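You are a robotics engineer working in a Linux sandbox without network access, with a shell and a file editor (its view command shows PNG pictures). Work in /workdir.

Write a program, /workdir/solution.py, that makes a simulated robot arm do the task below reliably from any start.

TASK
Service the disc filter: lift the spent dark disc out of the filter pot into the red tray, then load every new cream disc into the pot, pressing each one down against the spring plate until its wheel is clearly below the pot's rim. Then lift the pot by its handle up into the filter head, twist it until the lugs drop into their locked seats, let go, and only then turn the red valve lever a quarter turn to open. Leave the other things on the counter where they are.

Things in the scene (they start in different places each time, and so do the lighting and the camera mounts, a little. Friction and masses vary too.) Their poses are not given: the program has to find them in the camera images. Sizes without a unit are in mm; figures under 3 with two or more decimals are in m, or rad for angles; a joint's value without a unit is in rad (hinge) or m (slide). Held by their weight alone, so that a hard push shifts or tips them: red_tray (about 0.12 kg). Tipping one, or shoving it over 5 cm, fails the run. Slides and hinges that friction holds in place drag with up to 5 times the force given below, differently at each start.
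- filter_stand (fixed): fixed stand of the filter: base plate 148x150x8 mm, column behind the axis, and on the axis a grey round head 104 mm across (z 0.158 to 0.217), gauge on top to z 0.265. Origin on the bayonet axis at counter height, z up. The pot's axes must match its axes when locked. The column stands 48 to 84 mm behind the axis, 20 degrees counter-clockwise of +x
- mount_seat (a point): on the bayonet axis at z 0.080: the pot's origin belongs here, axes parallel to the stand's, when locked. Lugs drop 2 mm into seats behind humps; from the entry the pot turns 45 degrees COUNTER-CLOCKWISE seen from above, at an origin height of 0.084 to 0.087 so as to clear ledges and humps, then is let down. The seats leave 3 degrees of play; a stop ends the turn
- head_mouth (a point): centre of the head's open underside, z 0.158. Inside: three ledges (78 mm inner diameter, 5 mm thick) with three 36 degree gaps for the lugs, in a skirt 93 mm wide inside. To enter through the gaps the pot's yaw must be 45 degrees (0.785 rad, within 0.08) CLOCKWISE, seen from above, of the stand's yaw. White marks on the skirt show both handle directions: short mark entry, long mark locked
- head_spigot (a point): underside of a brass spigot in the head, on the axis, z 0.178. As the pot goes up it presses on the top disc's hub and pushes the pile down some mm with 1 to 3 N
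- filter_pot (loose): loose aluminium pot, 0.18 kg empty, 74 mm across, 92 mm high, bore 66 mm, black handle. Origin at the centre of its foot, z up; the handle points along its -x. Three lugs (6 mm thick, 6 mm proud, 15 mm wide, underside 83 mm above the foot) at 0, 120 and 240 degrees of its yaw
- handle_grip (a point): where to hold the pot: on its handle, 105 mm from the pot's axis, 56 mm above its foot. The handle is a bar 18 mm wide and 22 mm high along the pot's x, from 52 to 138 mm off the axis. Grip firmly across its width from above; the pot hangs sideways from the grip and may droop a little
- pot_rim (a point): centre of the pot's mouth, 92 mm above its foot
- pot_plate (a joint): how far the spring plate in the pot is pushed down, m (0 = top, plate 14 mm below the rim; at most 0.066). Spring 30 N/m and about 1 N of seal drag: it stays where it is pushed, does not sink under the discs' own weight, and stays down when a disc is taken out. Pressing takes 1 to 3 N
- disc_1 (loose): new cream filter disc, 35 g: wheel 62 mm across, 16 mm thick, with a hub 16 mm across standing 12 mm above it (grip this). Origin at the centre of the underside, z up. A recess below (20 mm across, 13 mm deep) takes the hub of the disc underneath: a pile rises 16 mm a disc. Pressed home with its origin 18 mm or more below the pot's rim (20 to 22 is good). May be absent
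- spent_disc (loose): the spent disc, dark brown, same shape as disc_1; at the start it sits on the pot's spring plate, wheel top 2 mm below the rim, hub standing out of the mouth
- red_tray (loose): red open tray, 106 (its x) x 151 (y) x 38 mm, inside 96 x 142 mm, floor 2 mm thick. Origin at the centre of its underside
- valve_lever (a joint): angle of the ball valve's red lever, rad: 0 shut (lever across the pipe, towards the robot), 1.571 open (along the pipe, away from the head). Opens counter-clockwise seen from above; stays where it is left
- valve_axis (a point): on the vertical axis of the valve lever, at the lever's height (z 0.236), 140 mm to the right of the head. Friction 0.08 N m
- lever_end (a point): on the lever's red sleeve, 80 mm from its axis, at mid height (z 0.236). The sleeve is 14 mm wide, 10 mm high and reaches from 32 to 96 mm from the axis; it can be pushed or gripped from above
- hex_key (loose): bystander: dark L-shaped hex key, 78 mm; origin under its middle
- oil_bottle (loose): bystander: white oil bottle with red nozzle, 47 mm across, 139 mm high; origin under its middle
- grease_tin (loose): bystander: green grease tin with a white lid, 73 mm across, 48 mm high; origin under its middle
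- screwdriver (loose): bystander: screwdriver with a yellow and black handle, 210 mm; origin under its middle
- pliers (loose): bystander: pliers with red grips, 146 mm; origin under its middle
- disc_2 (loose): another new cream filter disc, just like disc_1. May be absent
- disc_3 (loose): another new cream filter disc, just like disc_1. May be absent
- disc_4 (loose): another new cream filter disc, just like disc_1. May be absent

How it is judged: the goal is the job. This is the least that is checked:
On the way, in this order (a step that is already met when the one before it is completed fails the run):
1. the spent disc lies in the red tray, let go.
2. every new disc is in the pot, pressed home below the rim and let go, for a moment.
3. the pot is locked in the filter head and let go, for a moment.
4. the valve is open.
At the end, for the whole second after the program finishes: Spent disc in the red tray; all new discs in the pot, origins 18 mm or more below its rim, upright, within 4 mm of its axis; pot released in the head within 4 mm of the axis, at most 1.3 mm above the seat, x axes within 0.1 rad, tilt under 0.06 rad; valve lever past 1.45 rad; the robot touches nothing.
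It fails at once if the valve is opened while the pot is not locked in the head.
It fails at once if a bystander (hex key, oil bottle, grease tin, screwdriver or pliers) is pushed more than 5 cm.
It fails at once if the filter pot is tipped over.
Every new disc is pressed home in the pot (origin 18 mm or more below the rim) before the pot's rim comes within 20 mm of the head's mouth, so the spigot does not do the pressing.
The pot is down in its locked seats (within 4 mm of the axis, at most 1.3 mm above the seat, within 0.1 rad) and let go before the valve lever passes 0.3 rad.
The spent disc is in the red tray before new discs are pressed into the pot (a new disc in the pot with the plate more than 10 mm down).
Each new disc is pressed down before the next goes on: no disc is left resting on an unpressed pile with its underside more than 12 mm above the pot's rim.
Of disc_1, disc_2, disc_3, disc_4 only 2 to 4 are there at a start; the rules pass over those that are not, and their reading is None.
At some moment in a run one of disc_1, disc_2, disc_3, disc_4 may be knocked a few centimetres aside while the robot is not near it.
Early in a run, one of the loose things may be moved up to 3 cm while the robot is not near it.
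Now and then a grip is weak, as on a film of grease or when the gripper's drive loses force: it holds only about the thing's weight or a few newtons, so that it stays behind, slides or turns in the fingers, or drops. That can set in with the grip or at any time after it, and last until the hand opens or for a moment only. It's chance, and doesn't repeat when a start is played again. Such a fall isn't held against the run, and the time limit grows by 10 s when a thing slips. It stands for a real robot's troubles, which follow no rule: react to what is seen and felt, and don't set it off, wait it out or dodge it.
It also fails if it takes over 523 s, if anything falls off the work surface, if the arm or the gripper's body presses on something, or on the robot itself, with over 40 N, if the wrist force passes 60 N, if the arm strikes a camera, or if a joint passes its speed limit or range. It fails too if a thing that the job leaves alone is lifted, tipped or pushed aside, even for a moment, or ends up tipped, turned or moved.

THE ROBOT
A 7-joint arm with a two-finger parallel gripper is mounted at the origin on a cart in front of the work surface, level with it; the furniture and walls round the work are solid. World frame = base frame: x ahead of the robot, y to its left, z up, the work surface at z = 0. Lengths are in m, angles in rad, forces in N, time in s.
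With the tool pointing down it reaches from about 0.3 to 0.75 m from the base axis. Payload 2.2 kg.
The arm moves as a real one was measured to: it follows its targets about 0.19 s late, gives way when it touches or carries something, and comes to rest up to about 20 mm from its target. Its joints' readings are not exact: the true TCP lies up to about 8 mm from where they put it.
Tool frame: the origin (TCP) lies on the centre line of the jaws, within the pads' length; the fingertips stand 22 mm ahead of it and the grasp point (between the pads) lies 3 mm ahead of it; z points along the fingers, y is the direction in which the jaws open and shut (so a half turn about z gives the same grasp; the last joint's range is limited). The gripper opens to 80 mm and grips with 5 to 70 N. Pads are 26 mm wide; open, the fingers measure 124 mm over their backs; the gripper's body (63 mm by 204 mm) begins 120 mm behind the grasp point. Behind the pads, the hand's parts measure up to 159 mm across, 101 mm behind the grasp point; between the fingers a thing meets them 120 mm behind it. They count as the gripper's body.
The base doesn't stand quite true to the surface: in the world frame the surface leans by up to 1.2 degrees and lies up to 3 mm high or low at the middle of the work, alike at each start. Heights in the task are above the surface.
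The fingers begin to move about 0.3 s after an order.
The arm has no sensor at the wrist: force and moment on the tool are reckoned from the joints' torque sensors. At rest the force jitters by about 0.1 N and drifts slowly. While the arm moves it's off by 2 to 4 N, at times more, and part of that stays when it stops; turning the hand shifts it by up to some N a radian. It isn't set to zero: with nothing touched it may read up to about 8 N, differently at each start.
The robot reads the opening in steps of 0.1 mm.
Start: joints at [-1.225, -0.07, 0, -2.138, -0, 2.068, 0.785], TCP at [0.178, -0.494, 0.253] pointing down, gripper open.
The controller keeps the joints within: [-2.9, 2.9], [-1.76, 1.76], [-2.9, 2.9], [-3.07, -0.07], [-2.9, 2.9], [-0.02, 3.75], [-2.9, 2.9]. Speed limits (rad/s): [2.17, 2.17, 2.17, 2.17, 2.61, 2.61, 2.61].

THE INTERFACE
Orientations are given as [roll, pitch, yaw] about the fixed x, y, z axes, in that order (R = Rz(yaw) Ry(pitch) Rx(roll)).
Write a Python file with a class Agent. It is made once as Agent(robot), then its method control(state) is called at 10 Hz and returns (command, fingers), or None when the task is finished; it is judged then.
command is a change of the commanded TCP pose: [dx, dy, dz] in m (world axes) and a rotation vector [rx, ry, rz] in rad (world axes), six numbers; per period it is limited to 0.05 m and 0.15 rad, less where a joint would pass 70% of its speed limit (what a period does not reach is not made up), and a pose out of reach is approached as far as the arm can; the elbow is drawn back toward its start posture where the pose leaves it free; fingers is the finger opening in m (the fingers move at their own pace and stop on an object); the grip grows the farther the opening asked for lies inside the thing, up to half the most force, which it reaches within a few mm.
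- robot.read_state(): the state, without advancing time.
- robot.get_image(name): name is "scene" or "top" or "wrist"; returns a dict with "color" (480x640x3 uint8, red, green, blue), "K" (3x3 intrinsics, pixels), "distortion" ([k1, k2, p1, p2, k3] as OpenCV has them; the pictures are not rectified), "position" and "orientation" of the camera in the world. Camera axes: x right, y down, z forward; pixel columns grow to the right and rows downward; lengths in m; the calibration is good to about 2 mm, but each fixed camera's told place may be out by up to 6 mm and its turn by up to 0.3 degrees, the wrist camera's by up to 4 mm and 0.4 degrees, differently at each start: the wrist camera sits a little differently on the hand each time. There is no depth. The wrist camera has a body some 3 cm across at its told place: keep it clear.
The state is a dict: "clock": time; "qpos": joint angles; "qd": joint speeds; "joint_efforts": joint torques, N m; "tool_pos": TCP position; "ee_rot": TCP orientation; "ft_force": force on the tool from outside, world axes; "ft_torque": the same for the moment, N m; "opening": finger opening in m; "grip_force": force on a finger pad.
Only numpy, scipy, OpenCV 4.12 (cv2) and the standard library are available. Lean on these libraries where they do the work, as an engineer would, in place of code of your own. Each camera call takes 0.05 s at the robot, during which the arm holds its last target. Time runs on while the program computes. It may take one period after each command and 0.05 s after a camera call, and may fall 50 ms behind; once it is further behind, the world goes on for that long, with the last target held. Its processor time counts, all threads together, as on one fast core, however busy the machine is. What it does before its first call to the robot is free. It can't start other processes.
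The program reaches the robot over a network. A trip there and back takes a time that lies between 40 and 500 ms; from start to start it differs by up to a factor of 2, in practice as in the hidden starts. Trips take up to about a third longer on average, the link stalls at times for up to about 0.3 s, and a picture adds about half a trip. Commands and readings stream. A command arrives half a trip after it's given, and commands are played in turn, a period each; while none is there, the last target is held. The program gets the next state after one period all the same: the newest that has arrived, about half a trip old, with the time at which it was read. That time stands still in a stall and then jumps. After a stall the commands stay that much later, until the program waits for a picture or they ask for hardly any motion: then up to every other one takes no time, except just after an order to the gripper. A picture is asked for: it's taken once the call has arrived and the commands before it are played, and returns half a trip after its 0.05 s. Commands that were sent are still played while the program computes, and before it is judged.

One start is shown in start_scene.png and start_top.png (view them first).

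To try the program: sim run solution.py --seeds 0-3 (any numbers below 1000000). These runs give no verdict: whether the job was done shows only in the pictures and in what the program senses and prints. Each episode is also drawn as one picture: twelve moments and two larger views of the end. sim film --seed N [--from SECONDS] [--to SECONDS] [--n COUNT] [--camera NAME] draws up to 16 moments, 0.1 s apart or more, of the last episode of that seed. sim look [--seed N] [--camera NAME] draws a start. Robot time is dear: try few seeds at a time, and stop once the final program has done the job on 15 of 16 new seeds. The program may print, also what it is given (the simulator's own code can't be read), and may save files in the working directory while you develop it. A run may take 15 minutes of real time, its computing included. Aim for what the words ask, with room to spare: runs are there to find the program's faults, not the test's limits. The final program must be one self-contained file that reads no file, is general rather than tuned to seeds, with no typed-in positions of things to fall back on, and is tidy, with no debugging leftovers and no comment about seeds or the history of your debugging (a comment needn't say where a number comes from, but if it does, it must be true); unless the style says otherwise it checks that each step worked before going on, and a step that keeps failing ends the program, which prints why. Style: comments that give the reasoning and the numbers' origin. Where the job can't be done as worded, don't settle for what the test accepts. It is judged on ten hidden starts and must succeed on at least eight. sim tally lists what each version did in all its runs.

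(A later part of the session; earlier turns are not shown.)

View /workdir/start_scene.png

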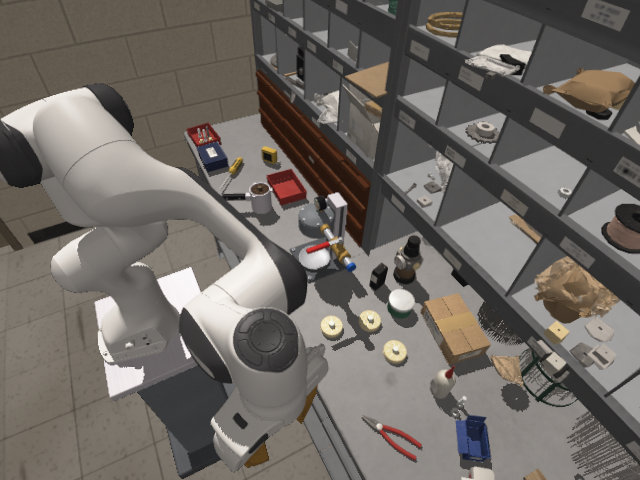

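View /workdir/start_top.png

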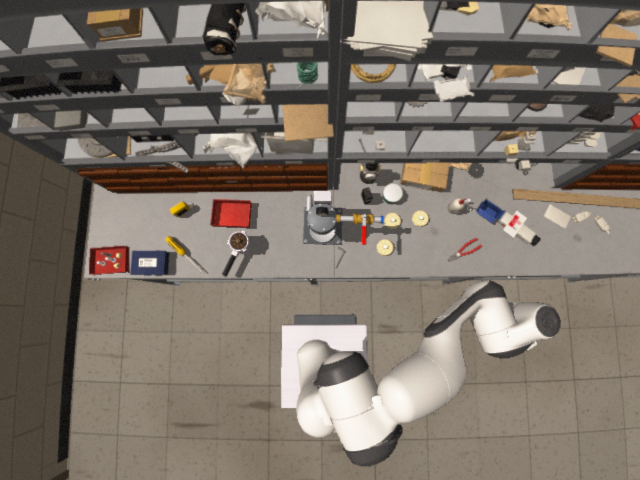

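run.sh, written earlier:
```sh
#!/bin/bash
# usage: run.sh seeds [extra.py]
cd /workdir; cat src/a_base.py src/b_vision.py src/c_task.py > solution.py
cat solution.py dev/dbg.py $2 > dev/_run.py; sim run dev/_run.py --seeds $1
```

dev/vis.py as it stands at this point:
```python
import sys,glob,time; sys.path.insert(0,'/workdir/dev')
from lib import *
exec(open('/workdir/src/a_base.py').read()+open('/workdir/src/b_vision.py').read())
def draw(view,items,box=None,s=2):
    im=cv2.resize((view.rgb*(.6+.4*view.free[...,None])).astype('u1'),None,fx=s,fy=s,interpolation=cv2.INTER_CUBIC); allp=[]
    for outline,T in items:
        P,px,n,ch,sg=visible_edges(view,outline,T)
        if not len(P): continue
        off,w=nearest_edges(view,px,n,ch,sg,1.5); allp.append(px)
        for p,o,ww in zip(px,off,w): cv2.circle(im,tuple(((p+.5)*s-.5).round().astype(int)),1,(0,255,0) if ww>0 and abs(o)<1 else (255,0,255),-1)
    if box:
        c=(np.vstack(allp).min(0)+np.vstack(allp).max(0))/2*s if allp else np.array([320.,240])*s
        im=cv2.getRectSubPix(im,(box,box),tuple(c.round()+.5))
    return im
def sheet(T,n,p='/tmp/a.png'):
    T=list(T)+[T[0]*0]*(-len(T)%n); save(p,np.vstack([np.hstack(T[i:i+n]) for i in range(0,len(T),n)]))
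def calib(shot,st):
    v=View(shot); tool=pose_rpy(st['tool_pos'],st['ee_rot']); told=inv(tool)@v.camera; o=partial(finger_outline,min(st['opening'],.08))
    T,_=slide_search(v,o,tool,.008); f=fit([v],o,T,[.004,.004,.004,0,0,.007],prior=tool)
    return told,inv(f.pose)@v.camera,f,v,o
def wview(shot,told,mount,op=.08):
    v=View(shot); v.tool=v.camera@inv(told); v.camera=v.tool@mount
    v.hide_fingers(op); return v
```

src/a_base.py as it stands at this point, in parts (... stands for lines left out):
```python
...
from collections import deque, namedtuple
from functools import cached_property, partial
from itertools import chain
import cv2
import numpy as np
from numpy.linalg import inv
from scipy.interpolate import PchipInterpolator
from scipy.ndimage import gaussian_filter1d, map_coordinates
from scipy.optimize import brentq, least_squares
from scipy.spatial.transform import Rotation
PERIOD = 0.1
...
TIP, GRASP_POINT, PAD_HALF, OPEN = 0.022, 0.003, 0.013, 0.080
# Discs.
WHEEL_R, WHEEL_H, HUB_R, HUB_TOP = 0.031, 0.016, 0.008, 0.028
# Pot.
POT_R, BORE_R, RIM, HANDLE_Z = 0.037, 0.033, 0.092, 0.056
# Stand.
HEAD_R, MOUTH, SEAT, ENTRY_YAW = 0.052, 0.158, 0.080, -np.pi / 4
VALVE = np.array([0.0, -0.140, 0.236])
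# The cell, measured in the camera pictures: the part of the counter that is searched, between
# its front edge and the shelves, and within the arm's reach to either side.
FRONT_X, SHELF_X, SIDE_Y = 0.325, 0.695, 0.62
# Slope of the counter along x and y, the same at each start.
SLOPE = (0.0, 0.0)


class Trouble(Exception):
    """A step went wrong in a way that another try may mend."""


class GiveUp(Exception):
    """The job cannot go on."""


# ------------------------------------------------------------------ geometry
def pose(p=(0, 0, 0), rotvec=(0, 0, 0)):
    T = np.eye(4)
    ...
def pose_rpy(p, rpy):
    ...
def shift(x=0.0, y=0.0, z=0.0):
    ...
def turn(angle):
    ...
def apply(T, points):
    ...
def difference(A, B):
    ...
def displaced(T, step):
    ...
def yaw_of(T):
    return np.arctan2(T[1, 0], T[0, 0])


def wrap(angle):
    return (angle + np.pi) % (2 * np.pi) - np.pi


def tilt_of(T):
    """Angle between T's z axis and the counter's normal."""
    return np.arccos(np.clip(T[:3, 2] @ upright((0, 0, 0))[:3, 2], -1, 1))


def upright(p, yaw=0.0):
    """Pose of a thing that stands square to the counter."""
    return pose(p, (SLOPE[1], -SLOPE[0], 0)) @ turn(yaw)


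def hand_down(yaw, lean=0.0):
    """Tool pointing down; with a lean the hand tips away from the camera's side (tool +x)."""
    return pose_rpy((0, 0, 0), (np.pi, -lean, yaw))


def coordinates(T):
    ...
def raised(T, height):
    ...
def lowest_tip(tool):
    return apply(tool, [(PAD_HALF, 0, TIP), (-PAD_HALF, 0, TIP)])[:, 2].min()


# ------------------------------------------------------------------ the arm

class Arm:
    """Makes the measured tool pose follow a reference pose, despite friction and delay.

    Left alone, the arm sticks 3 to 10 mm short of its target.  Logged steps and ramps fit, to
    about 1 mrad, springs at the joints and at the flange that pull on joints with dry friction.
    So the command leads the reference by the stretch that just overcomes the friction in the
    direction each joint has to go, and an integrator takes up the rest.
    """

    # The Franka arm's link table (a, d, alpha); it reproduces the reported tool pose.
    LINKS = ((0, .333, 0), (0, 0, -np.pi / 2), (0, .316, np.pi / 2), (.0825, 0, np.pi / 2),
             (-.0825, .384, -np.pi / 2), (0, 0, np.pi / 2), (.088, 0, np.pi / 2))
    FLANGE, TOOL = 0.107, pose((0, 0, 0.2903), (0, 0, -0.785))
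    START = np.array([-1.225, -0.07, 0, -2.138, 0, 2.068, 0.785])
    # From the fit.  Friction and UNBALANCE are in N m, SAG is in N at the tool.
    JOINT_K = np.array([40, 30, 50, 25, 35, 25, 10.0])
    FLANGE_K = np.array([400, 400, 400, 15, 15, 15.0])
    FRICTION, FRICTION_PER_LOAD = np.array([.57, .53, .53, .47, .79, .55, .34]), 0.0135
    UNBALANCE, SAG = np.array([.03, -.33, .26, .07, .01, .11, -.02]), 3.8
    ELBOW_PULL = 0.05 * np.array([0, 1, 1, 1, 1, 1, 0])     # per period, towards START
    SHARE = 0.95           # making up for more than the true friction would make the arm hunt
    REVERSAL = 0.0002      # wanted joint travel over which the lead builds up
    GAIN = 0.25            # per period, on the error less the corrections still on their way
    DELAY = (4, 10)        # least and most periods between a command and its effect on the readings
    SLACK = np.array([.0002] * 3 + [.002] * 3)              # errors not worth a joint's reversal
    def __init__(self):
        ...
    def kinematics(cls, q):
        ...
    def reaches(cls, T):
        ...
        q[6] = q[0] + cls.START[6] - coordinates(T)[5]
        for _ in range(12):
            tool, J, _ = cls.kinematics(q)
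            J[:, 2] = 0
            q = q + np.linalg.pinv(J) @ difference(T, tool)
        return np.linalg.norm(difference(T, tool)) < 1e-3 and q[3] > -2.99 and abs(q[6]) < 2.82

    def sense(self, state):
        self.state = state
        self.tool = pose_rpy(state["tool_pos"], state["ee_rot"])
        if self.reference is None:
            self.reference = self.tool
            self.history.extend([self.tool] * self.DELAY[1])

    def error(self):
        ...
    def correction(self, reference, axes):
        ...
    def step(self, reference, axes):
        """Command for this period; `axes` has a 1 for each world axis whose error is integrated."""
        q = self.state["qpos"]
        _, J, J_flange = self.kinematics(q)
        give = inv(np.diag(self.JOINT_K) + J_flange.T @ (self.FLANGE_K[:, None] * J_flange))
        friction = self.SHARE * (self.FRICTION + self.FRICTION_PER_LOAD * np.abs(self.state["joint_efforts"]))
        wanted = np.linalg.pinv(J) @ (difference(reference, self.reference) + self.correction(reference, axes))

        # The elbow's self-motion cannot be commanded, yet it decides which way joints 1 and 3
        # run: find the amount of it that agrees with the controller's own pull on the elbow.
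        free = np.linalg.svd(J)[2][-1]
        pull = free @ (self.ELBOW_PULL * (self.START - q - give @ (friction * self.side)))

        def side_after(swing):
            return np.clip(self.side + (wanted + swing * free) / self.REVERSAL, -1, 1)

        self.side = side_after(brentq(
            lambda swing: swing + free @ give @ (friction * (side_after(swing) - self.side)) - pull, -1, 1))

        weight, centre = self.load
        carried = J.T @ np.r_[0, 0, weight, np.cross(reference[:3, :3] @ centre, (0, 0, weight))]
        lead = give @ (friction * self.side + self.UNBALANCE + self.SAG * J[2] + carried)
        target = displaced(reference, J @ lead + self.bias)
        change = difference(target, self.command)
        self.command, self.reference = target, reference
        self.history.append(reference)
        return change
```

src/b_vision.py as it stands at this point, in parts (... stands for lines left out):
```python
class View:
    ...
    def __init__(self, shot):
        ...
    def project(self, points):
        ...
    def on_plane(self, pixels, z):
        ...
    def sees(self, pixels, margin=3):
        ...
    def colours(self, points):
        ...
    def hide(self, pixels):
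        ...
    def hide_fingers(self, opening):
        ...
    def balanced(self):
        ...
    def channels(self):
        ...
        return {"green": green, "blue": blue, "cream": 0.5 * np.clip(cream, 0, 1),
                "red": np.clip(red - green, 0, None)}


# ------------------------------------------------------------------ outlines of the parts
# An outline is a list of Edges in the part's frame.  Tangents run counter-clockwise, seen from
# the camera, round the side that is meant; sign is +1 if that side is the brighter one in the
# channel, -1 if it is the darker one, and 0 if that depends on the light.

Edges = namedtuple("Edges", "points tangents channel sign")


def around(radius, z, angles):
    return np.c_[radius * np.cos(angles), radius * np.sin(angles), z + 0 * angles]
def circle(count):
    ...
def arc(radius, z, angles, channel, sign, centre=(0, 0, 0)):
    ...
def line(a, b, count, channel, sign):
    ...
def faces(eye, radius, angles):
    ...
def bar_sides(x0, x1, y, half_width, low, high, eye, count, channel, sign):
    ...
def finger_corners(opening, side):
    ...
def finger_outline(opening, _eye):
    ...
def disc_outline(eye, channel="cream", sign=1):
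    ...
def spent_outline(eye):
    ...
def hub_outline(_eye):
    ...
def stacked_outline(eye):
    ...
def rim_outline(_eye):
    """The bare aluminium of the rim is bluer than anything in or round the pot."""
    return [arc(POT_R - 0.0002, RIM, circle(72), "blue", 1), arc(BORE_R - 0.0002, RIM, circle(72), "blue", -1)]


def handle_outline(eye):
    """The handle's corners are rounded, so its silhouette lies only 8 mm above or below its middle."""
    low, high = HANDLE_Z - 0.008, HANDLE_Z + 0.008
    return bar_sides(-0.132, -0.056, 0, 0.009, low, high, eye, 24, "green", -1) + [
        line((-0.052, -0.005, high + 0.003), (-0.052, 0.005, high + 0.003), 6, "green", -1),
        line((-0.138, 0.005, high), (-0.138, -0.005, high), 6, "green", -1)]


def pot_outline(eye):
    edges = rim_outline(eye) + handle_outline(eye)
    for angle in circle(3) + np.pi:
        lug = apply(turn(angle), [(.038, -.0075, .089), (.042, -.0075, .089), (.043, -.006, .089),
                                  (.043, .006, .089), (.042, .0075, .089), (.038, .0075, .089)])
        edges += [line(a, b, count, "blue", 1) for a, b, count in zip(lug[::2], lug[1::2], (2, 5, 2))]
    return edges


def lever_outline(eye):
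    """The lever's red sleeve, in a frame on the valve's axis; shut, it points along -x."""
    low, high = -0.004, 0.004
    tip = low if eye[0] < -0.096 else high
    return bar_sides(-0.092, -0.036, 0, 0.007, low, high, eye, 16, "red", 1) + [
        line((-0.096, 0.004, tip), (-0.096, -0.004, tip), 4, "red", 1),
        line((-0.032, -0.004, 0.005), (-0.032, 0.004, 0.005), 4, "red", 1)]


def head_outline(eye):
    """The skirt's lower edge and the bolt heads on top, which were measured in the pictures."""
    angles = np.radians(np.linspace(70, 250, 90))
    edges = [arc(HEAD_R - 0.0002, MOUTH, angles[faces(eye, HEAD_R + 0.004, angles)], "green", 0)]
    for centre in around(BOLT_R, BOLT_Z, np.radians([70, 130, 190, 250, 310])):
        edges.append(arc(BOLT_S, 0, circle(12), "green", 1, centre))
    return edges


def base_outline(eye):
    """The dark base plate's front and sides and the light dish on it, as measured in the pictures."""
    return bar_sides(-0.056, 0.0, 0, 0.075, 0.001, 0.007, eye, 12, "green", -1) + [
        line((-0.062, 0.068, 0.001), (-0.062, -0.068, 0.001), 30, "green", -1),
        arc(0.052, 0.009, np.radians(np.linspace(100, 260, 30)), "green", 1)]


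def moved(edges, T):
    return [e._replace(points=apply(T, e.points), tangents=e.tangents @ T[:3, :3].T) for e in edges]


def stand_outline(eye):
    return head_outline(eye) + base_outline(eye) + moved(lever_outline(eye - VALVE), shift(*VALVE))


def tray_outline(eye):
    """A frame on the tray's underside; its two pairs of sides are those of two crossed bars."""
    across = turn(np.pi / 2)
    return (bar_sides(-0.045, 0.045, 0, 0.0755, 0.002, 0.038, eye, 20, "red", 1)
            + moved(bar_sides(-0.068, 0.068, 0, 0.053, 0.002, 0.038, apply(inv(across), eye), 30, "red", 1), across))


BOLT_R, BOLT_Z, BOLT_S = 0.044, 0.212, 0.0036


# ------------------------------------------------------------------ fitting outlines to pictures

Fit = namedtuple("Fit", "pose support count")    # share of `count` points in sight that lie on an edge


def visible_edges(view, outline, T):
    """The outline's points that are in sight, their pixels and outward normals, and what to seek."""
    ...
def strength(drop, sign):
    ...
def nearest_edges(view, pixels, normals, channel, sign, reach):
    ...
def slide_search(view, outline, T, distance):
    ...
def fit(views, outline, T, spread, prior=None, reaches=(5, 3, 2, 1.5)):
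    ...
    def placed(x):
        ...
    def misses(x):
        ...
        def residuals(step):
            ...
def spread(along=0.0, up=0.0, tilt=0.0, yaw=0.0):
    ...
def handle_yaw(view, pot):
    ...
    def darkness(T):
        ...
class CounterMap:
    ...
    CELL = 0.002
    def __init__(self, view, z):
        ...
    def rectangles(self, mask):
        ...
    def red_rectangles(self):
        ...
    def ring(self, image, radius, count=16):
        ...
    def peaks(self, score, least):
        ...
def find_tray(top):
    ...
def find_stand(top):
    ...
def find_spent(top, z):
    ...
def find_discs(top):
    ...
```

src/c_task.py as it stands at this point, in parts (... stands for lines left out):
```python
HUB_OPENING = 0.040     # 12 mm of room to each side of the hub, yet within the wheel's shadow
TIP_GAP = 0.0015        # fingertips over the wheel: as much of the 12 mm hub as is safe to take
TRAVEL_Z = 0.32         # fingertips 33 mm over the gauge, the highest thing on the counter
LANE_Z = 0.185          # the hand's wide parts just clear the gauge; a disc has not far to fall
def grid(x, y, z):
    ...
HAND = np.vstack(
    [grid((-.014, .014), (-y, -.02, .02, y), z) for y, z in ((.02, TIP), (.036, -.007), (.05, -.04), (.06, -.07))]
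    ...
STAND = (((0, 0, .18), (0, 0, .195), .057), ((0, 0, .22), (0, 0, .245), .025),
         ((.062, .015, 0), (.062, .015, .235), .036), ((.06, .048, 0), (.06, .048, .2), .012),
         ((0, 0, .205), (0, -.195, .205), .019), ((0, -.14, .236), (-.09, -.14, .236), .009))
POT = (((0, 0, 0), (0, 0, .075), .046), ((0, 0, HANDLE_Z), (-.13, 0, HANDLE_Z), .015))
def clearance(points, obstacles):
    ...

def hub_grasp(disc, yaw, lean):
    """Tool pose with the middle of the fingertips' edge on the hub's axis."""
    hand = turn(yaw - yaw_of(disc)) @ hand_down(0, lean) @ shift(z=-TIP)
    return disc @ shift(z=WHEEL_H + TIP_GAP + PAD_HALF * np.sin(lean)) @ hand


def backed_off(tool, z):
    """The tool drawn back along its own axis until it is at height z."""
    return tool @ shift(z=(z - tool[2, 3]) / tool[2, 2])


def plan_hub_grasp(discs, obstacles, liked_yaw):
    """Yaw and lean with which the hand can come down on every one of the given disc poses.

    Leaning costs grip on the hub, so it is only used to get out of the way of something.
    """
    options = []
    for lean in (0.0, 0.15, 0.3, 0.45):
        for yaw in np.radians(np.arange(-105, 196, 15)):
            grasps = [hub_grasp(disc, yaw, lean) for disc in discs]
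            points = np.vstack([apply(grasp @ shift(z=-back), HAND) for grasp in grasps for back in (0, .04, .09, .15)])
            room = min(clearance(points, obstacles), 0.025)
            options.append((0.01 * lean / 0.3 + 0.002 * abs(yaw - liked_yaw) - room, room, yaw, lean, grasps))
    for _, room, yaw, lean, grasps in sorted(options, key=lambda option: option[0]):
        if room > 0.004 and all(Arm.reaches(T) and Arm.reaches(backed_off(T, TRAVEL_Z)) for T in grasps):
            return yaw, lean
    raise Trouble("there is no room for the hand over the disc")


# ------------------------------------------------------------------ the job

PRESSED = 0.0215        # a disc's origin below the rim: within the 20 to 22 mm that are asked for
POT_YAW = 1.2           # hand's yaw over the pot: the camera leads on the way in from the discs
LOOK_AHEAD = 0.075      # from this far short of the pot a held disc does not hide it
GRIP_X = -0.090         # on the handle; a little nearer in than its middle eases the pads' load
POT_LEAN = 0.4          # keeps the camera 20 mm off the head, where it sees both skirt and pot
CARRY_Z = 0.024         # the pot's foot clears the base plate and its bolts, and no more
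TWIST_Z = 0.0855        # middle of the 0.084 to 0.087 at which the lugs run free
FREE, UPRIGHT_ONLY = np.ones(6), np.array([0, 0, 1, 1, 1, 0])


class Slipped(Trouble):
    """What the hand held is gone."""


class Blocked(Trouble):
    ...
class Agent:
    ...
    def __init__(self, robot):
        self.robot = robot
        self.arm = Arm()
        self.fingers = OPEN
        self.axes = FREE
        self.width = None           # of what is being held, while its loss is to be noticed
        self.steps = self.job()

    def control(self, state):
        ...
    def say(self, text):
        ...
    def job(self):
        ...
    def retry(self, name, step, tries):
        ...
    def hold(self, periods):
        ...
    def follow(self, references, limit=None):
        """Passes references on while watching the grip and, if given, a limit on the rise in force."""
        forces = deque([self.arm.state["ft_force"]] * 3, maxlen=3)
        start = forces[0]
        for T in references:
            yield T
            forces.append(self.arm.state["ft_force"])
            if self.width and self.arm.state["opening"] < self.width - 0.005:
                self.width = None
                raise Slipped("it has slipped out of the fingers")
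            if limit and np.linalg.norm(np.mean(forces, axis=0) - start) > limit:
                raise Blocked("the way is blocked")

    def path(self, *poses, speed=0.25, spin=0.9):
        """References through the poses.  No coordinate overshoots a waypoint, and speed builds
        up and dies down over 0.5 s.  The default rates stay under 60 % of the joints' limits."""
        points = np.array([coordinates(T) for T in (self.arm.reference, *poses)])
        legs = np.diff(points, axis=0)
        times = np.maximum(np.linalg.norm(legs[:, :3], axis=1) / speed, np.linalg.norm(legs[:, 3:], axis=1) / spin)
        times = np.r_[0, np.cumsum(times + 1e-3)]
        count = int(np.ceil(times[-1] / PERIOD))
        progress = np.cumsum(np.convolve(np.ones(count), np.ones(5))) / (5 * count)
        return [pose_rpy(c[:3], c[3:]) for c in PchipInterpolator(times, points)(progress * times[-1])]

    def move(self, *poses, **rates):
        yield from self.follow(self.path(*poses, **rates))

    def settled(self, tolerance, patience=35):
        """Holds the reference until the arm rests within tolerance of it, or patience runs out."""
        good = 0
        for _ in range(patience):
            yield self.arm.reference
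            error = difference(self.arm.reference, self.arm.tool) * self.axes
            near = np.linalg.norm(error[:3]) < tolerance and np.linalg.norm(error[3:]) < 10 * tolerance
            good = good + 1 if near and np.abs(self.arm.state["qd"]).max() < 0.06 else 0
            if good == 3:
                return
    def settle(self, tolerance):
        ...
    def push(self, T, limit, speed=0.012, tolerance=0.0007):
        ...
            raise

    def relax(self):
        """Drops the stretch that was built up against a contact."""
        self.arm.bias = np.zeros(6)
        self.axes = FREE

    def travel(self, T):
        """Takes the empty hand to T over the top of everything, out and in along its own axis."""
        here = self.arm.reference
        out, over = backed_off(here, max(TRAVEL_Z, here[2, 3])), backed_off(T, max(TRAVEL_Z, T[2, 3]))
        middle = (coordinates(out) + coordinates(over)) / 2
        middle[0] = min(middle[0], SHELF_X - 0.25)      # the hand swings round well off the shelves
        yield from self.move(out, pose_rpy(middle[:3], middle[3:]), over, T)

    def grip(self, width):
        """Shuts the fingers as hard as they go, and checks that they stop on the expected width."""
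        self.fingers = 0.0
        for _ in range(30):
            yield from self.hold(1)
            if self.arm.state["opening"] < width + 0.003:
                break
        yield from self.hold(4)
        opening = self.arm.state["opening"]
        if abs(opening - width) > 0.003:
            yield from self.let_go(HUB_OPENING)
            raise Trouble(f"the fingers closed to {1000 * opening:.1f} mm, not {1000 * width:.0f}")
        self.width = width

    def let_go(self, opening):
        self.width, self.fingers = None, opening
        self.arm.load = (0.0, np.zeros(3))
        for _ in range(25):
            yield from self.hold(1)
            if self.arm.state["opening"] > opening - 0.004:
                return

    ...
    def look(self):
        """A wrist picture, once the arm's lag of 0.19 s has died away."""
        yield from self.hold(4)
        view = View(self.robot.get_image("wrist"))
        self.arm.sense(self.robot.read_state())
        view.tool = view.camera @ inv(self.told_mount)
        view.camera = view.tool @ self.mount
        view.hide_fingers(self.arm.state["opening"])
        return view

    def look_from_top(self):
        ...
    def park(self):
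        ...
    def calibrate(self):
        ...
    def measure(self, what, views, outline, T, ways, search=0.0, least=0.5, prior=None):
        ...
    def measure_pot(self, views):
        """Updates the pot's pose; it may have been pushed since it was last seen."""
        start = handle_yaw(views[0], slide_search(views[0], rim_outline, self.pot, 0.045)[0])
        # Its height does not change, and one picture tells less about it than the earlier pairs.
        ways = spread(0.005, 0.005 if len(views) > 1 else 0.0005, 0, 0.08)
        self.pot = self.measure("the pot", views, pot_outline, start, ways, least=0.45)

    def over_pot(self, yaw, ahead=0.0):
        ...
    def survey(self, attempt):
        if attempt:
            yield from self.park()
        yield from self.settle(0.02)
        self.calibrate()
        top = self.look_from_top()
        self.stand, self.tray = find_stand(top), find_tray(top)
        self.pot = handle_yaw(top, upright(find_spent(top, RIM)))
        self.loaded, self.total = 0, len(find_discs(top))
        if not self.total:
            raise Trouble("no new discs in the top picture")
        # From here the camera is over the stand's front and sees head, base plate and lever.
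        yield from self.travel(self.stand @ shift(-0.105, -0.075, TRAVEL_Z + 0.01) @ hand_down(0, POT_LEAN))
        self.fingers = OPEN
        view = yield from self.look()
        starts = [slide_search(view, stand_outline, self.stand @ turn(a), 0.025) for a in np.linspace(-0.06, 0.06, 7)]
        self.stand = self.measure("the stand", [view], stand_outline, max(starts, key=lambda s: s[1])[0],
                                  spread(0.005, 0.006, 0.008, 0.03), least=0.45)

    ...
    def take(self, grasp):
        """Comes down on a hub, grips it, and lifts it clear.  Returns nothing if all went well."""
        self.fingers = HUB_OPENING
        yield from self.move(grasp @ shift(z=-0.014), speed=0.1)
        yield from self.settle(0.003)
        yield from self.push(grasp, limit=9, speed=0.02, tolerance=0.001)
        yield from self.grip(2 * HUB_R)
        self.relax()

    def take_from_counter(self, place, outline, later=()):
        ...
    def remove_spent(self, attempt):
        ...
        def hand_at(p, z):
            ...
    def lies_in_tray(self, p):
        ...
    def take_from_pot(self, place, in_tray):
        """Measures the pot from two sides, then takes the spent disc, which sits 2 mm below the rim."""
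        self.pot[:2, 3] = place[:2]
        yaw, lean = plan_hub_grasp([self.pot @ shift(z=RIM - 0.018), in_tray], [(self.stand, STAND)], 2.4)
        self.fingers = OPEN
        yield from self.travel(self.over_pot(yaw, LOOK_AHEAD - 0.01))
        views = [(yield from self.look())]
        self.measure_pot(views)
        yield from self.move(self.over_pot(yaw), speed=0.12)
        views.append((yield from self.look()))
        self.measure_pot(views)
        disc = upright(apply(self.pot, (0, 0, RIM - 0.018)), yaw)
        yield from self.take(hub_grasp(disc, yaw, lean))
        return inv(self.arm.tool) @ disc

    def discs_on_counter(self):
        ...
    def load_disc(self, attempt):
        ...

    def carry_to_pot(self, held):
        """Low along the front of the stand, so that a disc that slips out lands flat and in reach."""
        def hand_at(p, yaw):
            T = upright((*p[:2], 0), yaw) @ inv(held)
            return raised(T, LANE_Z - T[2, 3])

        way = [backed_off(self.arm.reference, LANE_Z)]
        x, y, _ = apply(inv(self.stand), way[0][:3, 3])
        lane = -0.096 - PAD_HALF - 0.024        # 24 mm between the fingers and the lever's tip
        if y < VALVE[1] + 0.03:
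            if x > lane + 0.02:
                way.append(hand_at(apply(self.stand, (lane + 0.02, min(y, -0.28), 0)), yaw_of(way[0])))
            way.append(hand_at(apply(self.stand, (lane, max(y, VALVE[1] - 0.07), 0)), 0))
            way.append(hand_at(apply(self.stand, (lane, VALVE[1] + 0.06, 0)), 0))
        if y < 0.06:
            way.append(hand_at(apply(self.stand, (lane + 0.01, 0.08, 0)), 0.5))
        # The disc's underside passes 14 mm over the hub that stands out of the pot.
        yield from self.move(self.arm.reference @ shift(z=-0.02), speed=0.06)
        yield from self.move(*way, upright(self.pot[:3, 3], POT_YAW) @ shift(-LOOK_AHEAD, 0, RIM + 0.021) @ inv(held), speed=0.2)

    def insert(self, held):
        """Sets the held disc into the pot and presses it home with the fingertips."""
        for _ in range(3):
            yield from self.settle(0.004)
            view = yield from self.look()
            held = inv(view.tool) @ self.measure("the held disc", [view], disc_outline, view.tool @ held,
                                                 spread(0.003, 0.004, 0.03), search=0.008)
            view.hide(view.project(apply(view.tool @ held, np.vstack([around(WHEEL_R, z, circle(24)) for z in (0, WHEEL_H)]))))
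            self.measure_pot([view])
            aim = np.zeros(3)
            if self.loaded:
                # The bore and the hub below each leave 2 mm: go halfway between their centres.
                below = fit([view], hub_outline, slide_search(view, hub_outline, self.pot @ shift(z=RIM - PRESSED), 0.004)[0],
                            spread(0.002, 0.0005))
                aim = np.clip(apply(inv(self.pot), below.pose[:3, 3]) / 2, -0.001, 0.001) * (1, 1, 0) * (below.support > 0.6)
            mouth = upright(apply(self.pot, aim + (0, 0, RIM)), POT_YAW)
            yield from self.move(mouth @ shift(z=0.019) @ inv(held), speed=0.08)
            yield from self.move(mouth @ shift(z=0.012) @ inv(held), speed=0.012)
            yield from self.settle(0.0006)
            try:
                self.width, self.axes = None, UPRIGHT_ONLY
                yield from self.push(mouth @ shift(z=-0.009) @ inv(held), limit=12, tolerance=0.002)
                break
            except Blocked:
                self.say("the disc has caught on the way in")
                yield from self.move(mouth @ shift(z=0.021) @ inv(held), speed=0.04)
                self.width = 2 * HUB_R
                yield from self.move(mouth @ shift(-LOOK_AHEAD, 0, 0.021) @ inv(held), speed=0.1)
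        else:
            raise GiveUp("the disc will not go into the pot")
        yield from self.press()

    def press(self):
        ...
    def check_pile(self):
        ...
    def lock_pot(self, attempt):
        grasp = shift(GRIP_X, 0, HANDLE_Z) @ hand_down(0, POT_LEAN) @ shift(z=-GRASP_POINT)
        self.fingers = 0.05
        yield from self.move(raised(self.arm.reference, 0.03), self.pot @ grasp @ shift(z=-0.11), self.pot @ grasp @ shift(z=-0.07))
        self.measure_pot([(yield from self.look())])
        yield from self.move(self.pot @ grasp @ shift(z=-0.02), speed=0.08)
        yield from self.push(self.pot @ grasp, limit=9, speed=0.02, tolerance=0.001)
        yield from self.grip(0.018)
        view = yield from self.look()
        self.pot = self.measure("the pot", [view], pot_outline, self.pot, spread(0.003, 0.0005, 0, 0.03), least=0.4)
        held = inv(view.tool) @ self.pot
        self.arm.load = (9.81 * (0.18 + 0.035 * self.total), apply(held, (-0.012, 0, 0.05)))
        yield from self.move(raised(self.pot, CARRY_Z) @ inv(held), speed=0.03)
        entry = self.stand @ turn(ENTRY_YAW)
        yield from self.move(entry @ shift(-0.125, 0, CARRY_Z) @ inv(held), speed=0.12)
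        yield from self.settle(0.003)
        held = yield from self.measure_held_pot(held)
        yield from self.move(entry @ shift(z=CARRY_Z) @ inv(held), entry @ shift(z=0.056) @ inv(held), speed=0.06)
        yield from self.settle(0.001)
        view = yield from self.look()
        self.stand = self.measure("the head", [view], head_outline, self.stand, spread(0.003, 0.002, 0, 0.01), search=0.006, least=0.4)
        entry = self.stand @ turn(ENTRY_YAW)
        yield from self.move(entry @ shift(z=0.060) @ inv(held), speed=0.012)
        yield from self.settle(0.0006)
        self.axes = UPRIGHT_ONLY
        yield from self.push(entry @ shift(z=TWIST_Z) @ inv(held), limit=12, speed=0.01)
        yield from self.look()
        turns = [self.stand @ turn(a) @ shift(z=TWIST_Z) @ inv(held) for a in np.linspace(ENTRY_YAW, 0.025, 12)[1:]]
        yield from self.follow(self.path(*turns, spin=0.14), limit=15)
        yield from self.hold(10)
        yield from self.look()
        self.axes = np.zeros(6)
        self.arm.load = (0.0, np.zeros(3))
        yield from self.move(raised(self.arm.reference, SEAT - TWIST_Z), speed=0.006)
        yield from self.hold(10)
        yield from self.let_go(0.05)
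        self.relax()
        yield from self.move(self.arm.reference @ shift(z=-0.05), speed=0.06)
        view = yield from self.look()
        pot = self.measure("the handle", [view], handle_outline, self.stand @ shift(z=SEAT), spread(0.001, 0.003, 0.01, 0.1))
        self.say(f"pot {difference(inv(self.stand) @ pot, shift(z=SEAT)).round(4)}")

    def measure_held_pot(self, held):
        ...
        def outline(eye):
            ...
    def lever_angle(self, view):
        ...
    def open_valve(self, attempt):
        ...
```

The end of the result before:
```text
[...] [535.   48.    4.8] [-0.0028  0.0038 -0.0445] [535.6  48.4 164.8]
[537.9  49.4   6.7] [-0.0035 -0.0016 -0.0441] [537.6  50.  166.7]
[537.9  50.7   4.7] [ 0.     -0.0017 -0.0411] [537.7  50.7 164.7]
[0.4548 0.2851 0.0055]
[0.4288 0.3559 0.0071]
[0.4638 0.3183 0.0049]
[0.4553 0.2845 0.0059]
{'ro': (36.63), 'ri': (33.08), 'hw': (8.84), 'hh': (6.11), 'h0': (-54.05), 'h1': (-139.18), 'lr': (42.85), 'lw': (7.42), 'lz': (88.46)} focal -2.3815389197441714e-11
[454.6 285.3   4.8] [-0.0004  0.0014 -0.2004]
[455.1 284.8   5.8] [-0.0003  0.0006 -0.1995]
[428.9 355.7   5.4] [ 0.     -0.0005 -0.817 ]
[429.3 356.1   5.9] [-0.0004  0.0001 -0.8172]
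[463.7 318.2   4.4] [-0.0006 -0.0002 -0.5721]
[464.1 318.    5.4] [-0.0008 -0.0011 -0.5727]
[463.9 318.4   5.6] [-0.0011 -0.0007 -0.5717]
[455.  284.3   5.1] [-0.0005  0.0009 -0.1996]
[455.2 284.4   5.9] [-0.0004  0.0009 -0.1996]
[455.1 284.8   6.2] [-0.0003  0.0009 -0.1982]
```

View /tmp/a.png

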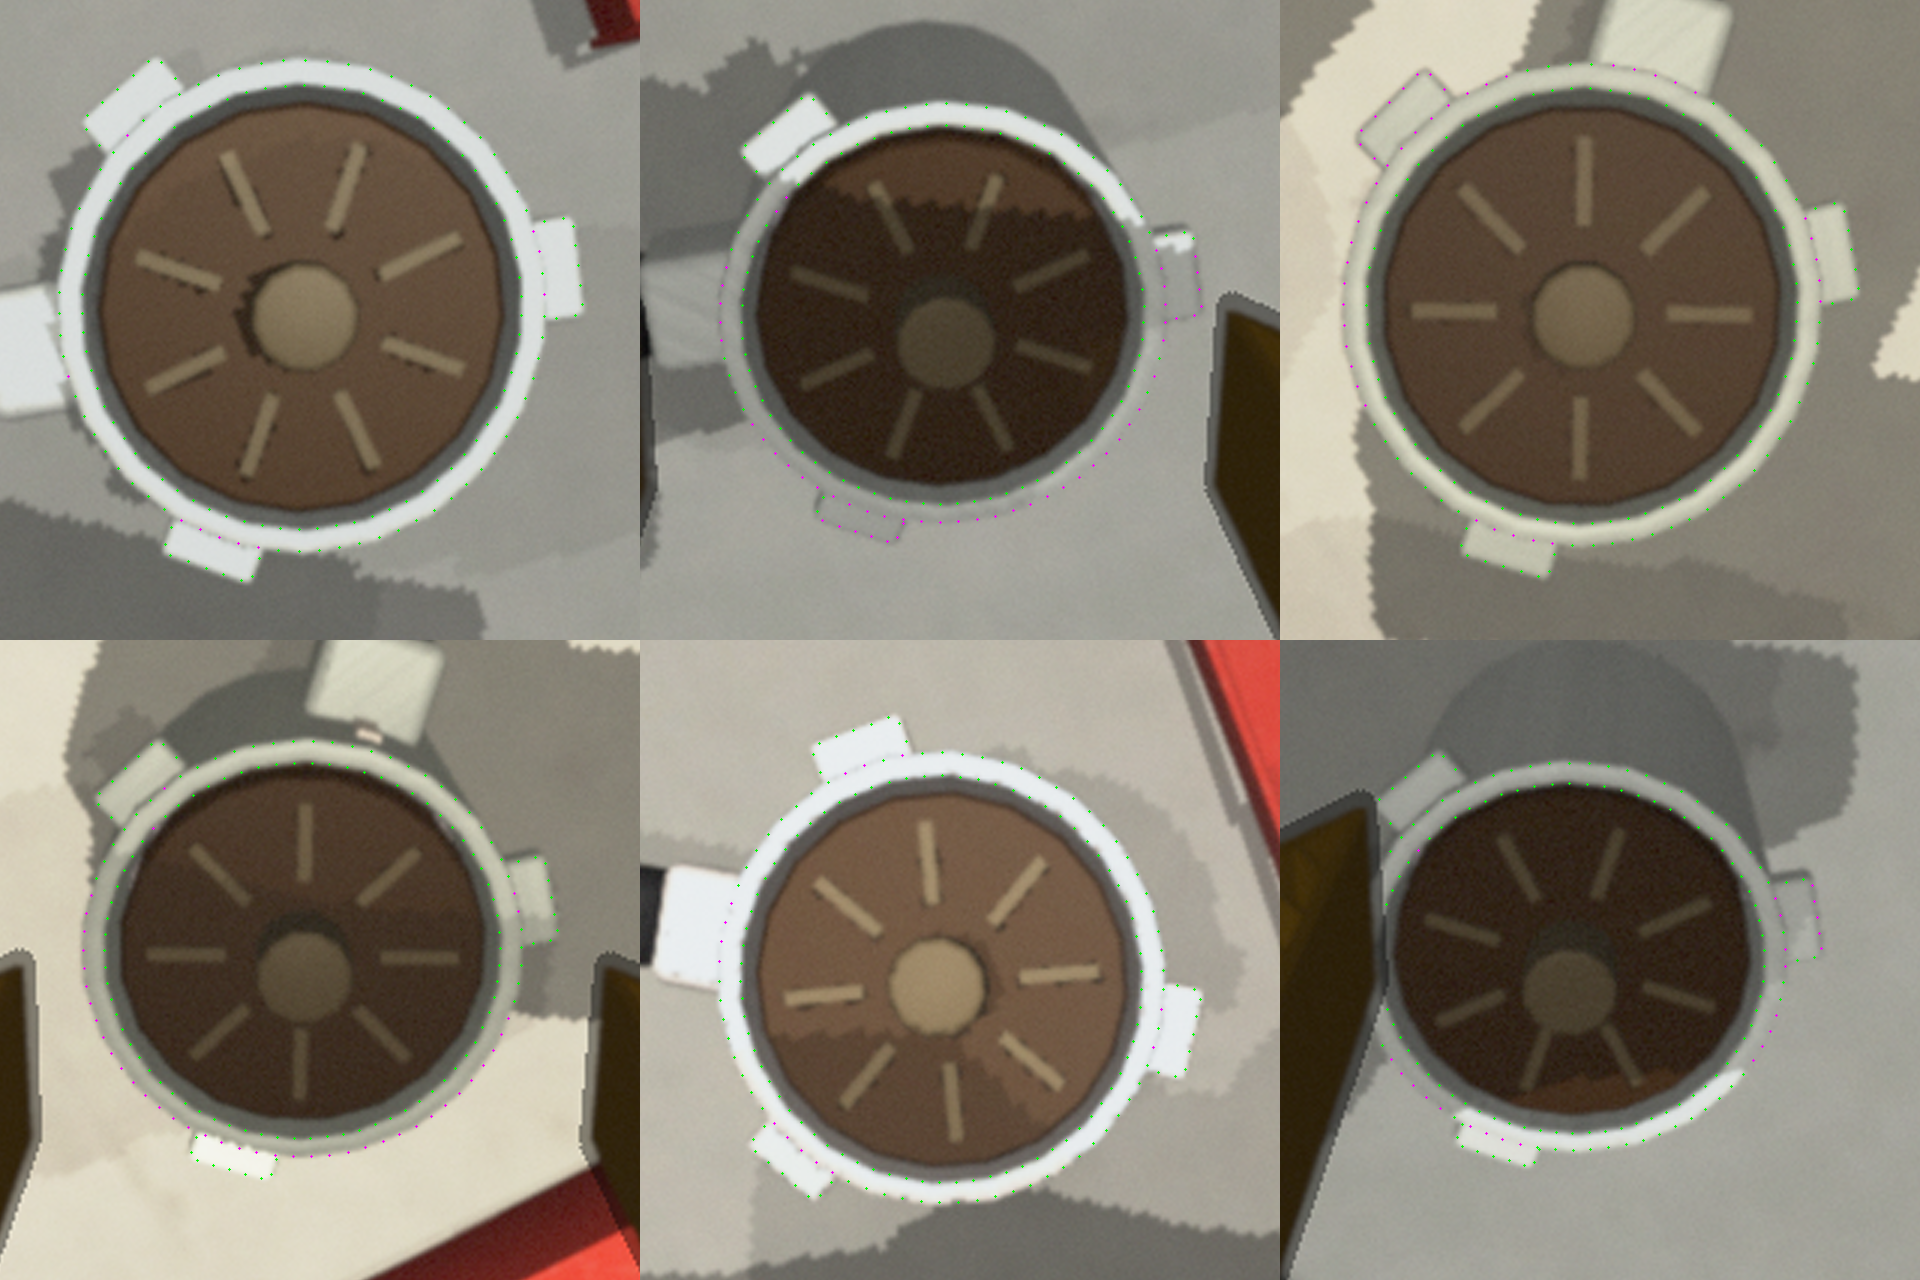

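```bash
cd /workdir; cat > /tmp/ed.py <<'E'
def edit(path,*pairs):
    s=open(path).read()
    for a,b in zip(pairs[::2],pairs[1::2]):
        if isinstance(a,tuple):
            i=s.index(a[0]); j=s.index(a[1],i+1) if a[1] else len(s); s=s[:i]+b+s[j:]
        else:
            assert a in s,a
            s=s.replace(a,b)
    open(path,'w').write(s)
E
cat > /tmp/e.py <<'E'
exec(open('/tmp/ed.py').read())
edit('src/a_base.py',
("# Stand.","# The cell"),'''# Stand.  Its pose is kept in the frame of its base plate, with the shut lever along -x.  The
# column is straight behind in that frame, so the pot's locked yaw is 20 degrees clockwise of it;
# the white marks on the skirt show the same.
HEAD_R, MOUTH, SEAT, DISH_TOP = 0.052, 0.158, 0.080, 0.018
LOCKED_YAW, ENTRY_YAW = np.radians(-20), np.radians(-20 - 45)
VALVE = np.array([0.0, -0.140, 0.236])
''',
("# Slope of","\n\nclass Trouble"),"",
("def tilt_of","def hand_down"),'''def tilt_of(T):
    return np.arccos(np.clip(T[2, 2], -1, 1))


def upright(p, yaw=0.0):
    """Pose of a thing that stands on the counter, whose lean was measured at under 0.01 rad."""
    return pose(p, (0, 0, yaw))


''',
'''    # From the fit.''','''    SPEED_LIMIT = np.array([2.17, 2.17, 2.17, 2.17, 2.61, 2.61, 2.61])
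    # From the fit.''',
'''    def sense(self, state):''','''    def speed_shares(self, references):
        """For each reference, the largest share of a joint's speed limit it will take to get there."""
        q, shares, last = self.state["qpos"], [], self.reference
        for T in references:
            tool, J, _ = self.kinematics(q)
            J_inv = np.linalg.pinv(J)
            elbow = (np.eye(7) - J_inv @ J) @ (2 * self.ELBOW_PULL * (self.START - q))
            shares.append(np.max(np.abs(J_inv @ difference(T, last)) / self.SPEED_LIMIT) / PERIOD)
            q, last = q + J_inv @ difference(T, tool) + elbow, T
        return np.array(shares)

    def rebase(self):
        """Away from all contact, what the integrator holds is commanded motion that the controller
        cut short.  Booking it as such keeps it when the integrator is next cleared."""
        self.command = displaced(self.command, -self.bias)
        self.bias = np.zeros(6)

    def sense(self, state):''',
'''        target = displaced(reference, J @ lead + self.bias)
        change = difference(target, self.command)
        self.command, self.reference = target, reference
''','''        change = difference(displaced(reference, J @ lead + self.bias), self.command)
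        # The controller drops what exceeds its limits, so stay inside them and send the rest later.
        change /= max(1, np.linalg.norm(change[:3]) / 0.045, np.linalg.norm(change[3:]) / 0.14,
                      np.max(np.abs(np.linalg.pinv(J) @ change) / self.SPEED_LIMIT) / (0.6 * PERIOD))
        self.command, self.reference = displaced(self.command, change), reference
''')
edit('src/b_vision.py',
'''[arc(POT_R - 0.0002, RIM, circle(72), "blue", 1), arc(BORE_R - 0.0002, RIM''','''[arc(POT_R - 0.0004, RIM, circle(72), "blue", 1), arc(BORE_R + 0.0001, RIM''',
"only 8 mm above","only 6 mm above","HANDLE_Z - 0.008, HANDLE_Z + 0.008\n","HANDLE_Z - 0.006, HANDLE_Z + 0.006\n",
'''-0.132, -0.056, 0, 0.009, low''','''-0.132, -0.058, 0, 0.0089, low''',
"line((-0.052, -0.005, high + 0.003), (-0.052, 0.005, high + 0.003)","line((-0.054, -0.005, high + 0.004), (-0.054, 0.005, high + 0.004)",
"line((-0.138, 0.005, high), (-0.138, -0.005, high)","line((-0.139, 0.004, high), (-0.139, -0.004, high)",
("        lug = apply","        edges += [line(a, b, count"),'''        lug = apply(turn(angle) @ shift(z=0.0885), [(.0385, -.0074, 0), (.0415, -.0074, 0), (.0429, -.006, 0),
                                                    (.0429, .006, 0), (.0415, .0074, 0), (.0385, .0074, 0)])
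''',
("def lever_outline","def moved"),'''def lever_outline(eye):
    """The lever's red sleeve, in a frame on the valve's axis; shut, it points along -x."""
    return bar_sides(-0.092, -0.036, 0, 0.006, -0.003, 0.003, eye, 16, "red", 1) + [
        line((-0.0952, 0.004, 0), (-0.0952, -0.004, 0), 4, "red", 1),
        line((-0.0331, -0.004, 0.004), (-0.0331, 0.004, 0.004), 4, "red", 1)]


def past_head(edges, eye):
    """Those points of the edges, in the stand's frame, that the head does not hide from the eye."""
    kept = []
    for e in edges:
        passing = [e.points + (eye - e.points) * (z - e.points[:, 2:]) / (eye[2] - e.points[:, 2:]) for z in (MOUTH, 0.205)]
        clear = np.min(np.linalg.norm(np.array(passing)[..., :2], axis=2), axis=0) > HEAD_R + 0.002
        kept.append(e._replace(points=e.points[clear], tangents=e.tangents[clear]))
    return kept


def head_outline(eye):
    """The skirt's lower edge and the white bolt heads on top."""
    angles = np.radians(np.linspace(60, 250, 120))
    edges = [arc(HEAD_R - 0.0003, MOUTH, angles[faces(eye, HEAD_R + 0.004, angles)], "green", 0)]
    return edges + [arc(0.0035, 0, circle(12), "green", 1, centre)
                    for centre in around(0.0432, 0.210, np.radians([70, 130, 190, 250]))]


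def base_outline(eye):
    """The dark base plate, the light dish on it, and the white rings of its front bolts."""
    edges = bar_sides(-0.054, 0.08, -0.0004, 0.075, 0.001, 0.007, eye, 24, "green", -1) + [
        line((-0.0612, 0.068, 0.001), (-0.0612, -0.068, 0.001), 24, "green", -1),
        arc(0.0501, DISH_TOP, np.radians(np.linspace(60, 300, 40)), "green", 1, (-0.0051, -0.0005, 0))]
    edges += [arc(0.0057, 0.0125, circle(10), "green", 1, (-0.0514, y, 0)) for y in (0.0638, -0.0645)]
    return past_head(edges, eye)


''',
"BOLT_R, BOLT_Z, BOLT_S = 0.044, 0.212, 0.0036\n\n\n","",
"# channel, -1 if it is the darker one, and 0 if that depends on the light.","# channel, -1 if it is the darker one, and 0 if that depends on the light.  Sizes that are not in\n# the description, and the tenths by which bevelled edges seem to differ from it, come from\n# fitting the outlines to many wrist pictures at once.",
)
edit('src/c_task.py',
("    def path(","    def move("),'''    def path(self, *poses, speed=0.25, spin=0.9):
        """References through the poses.  No coordinate overshoots a waypoint, speed builds up and
        dies down over 0.5 s, and it is cut wherever a joint would pass 40 % of its limit."""
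        points = np.array([coordinates(T) for T in (self.arm.reference, *poses)])
        legs = np.diff(points, axis=0)
        times = np.maximum(np.linalg.norm(legs[:, :3], axis=1) / speed, np.linalg.norm(legs[:, 3:], axis=1) / spin)
        times = np.r_[0, np.cumsum(times + 1e-3)]
        curve = PchipInterpolator(times, points)

        def poses_at(moments):
            return [pose_rpy(c[:3], c[3:]) for c in curve(moments)]

        moments = np.linspace(0, times[-1], int(np.ceil(times[-1] / PERIOD)) + 1)
        periods = np.r_[0, np.cumsum(np.maximum(self.arm.speed_shares(poses_at(moments[1:])) / 0.4, 1))]
        count = int(np.ceil(periods[-1]))
        progress = np.cumsum(np.convolve(np.ones(count), np.ones(5))) / (5 * count)
        return poses_at(np.interp(progress * periods[-1], periods, moments))

''',
("    def travel(","    def grip("),'''    def travel(self, T):
        """Takes the empty hand to T over the top of everything, straight up and straight down."""
        out, over = (raised(X, max(TRAVEL_Z - X[2, 3], 0)) for X in (self.arm.reference, T))
        middle = (coordinates(out) + coordinates(over)) / 2
        middle[0] = min(middle[0], SHELF_X - 0.25)      # the hand swings round well off the shelves
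        yield from self.move(out, pose_rpy(middle[:3], middle[3:]), over, T)
        yield from self.arrive()

    def arrive(self):
        """Ends a fast move in free air: nothing is approached before the arm is where it should be."""
        for _ in range(4):
            yield from self.settle(0.006)
            error = difference(self.arm.reference, self.arm.tool)
            if np.linalg.norm(error[:3]) < 0.006 and np.linalg.norm(error[3:]) < 0.06:
                if np.linalg.norm(self.arm.bias * [1, 1, 1, .1, .1, .1]) > 0.005:
                    self.arm.rebase()
                return
            self.arm.rebase()
        raise GiveUp("the arm does not reach its target")

''',
("    def grip(","    def let_go("),'''    def grip(self, width):
        """Shuts the fingers as hard as they go, 35 N, and checks the force and where they stop."""
        self.fingers = 0.0
        for _ in range(30):
            yield from self.hold(1)
            if self.arm.state["opening"] < width + 0.002:
                break
        yield from self.hold(5)
        opening, force = self.arm.state["opening"], self.arm.state["grip_force"]
        if not EMPTY < opening < width + 0.002 or force < FIRM:
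            yield from self.let_go(HUB_OPENING)
            raise Trouble(f"the fingers closed to {1000 * opening:.1f} mm with {force:.0f} N")
        self.width = width

''',
'self.arm.state["opening"] < self.width - 0.005','self.arm.state["opening"] < EMPTY',
"FREE, UPRIGHT_ONLY","EMPTY = 0.003           # the soft pads give 8 mm on a hub at full force; shut on nothing they read 0.4\nFIRM = 15               # N; a sound grip reads 35\nFREE, UPRIGHT_ONLY",
("def backed_off","def plan_hub"),"",
'''            points = np.vstack([apply(grasp @ shift(z=-back), HAND) for grasp in grasps for back in (0, .04, .09, .15)])''',
'''            way_in = [raised(grasp @ shift(z=-back), up) for grasp in grasps
                      for back, up in ((0, 0), (.04, 0), (.09, 0), (.09, .05), (.09, .12))]
            points = np.vstack([apply(T, HAND) for T in way_in])''',
"room, yaw, lean, grasps))","room, yaw, lean, way_in))","room, yaw, lean, grasps in sorted","room, yaw, lean, way_in in sorted",
"all(Arm.reaches(T) and Arm.reaches(backed_off(T, TRAVEL_Z)) for T in grasps)","all(Arm.reaches(T) for T in way_in[::2])",
"way = [backed_off(self.arm.reference, LANE_Z)]","out = self.arm.reference @ shift(z=-0.09)\n        way = [out, raised(out, LANE_Z - out[2, 3])]",
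"shift(-0.105, -0.075, TRAVEL_Z + 0.01) @ hand_down(0, POT_LEAN))\n        self.fingers = OPEN","shift(-0.115, -0.075, TRAVEL_Z + 0.01) @ hand_down(0, 0.3))",
"        # From here the camera","        self.fingers = OPEN\n        # From here the camera",
"CARRY_Z = 0.024         # the pot's foot clears the base plate and its bolts, and no more","CARRY_Z = 0.030         # the pot's foot clears the dish on the base plate, and no more",
"self.stand @ turn(a) @ shift(z=TWIST_Z) @ inv(held) for a in np.linspace(ENTRY_YAW, 0.025, 12)","self.stand @ turn(a) @ shift(z=TWIST_Z) @ inv(held) for a in np.linspace(ENTRY_YAW, LOCKED_YAW + 0.025, 12)",
"handle_outline, self.stand @ shift(z=SEAT)","handle_outline, self.stand @ turn(LOCKED_YAW) @ shift(z=SEAT)",
"difference(inv(self.stand) @ pot,","difference(inv(self.stand @ turn(LOCKED_YAW)) @ pot,",
'''self.stand = self.measure("the head", [view], head_outline, self.stand, spread(0.003, 0.002, 0, 0.01), search=0.006, least=0.4)''',
'''self.stand = self.measure("the head", [view], stand_outline, self.stand, spread(0.003, 0.002, 0.005, 0.01), search=0.006, least=0.3)''',
"# Its height does not change, and one picture tells less about it than the earlier pairs.\n        ways = spread(0.005, 0.005 if len(views) > 1 else 0.0005, 0, 0.08)","ways = spread(0.005, 0.003, 0, 0.08)",
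"        self.pot[:2, 3] = place[:2]\n","        self.pot = upright((*place[:2], self.stand[2, 3]), yaw_of(self.pot))\n",
"            yield from self.settle(0.004)\n            view = yield from self.look()\n            held","            yield from self.arrive()\n            view = yield from self.look()\n            held",
"yield from self.settle(0.003)\n        held = yield","yield from self.arrive()\n        held = yield",
"        self.measure_pot([(yield from self.look())])","        yield from self.arrive()\n        self.measure_pot([(yield from self.look())])",
'''        yield from self.hold(4)
        view = View(''','''        yield from self.hold(3)
        view = View(''',
)
E
python3 /tmp/e.py; time dev/run.sh 5-6
```

```text
seed 5: ran (266.03 s, 2.52 s of it while the program computed)
  peaks (forces smoothed over 0.04 s; joint_speed as a share of its limit): {'wrist_N': 21.01, 'joint_speed': 0.57}
  printed:
    [  8.0 s] survey: done
    [ 22.4 s] taking out the spent disc: the fingers closed to 14.7 mm with 1 N
    [ 51.9 s] taking out the spent disc: done
    [ 96.2 s] the top disc is 20.9 mm below the rim, 0.2 mm off the axis
    [ 96.2 s] loading disc 1 of 3: done
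    [140.7 s] the top disc is 20.9 mm below the rim, 0.5 mm off the axis
    [140.7 s] loading disc 2 of 3: done
    [186.9 s] the top disc is 20.8 mm below the rim, 0.5 mm off the axis
    [186.9 s] loading disc 3 of 3: done
    [209.0 s] droop [-0.      0.     -0.0001  0.      0.0341 -0.0027]
    [241.6 s] pot [-0.0007 -0.0001 -0.0002  0.0013 -0.0043  0.0173]
    [241.6 s] locking the pot: done
    [263.8 s] the lever stands at 1.56 rad
    [263.8 s] opening the valve: done
    [263.8 s] the filter is serviced
    r_226835
seed 6: ran (276.87 s, 2.63 s of it while the program computed)
  peaks (forces smoothed over 0.04 s; joint_speed as a share of its limit): {'wrist_N': 38.14, 'joint_speed': 0.57}
  printed:
    [  8.9 s] survey: done
    [ 33.6 s] taking out the spent disc: done
    [ 75.7 s] the top disc is 20.8 mm below the rim, 0.6 mm off the axis
    [ 75.7 s] loading disc 1 of 4: done
    [119.5 s] the top disc is 20.7 mm below the rim, 0.4 mm off the axis
    [119.5 s] loading disc 2 of 4: done
    [162.0 s] the top disc is 20.8 mm below the rim, 0.4 mm off the axis
    [162.0 s] loading disc 3 of 4: done
    [206.3 s] the top disc is 20.6 mm below the rim, 0.4 mm off the axis
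    [206.3 s] loading disc 4 of 4: done
    [226.3 s] droop [-0.0004 -0.     -0.0002  0.0004  0.1012 -0.0025]
    [259.1 s] locking the pot: the handle is not where it should be
    [264.6 s] locking the pot: the pot is not where it should be
    [267.9 s] locking the pot: the pot is not where it should be
    [271.1 s] locking the pot: the pot is not where it should be
    [274.4 s] locking the pot: the pot is not where it should be
    [274.4 s] giving up: locking the pot failed 5 times
    r_234626
seed 5 drawn, picture: /workdir/pics/film_28_5.png
seed 6 drawn, picture: /workdir/pics/film_28_6.png
2 run

real	5m16.745s
user	0m0.030s
sys	0m0.004s
```

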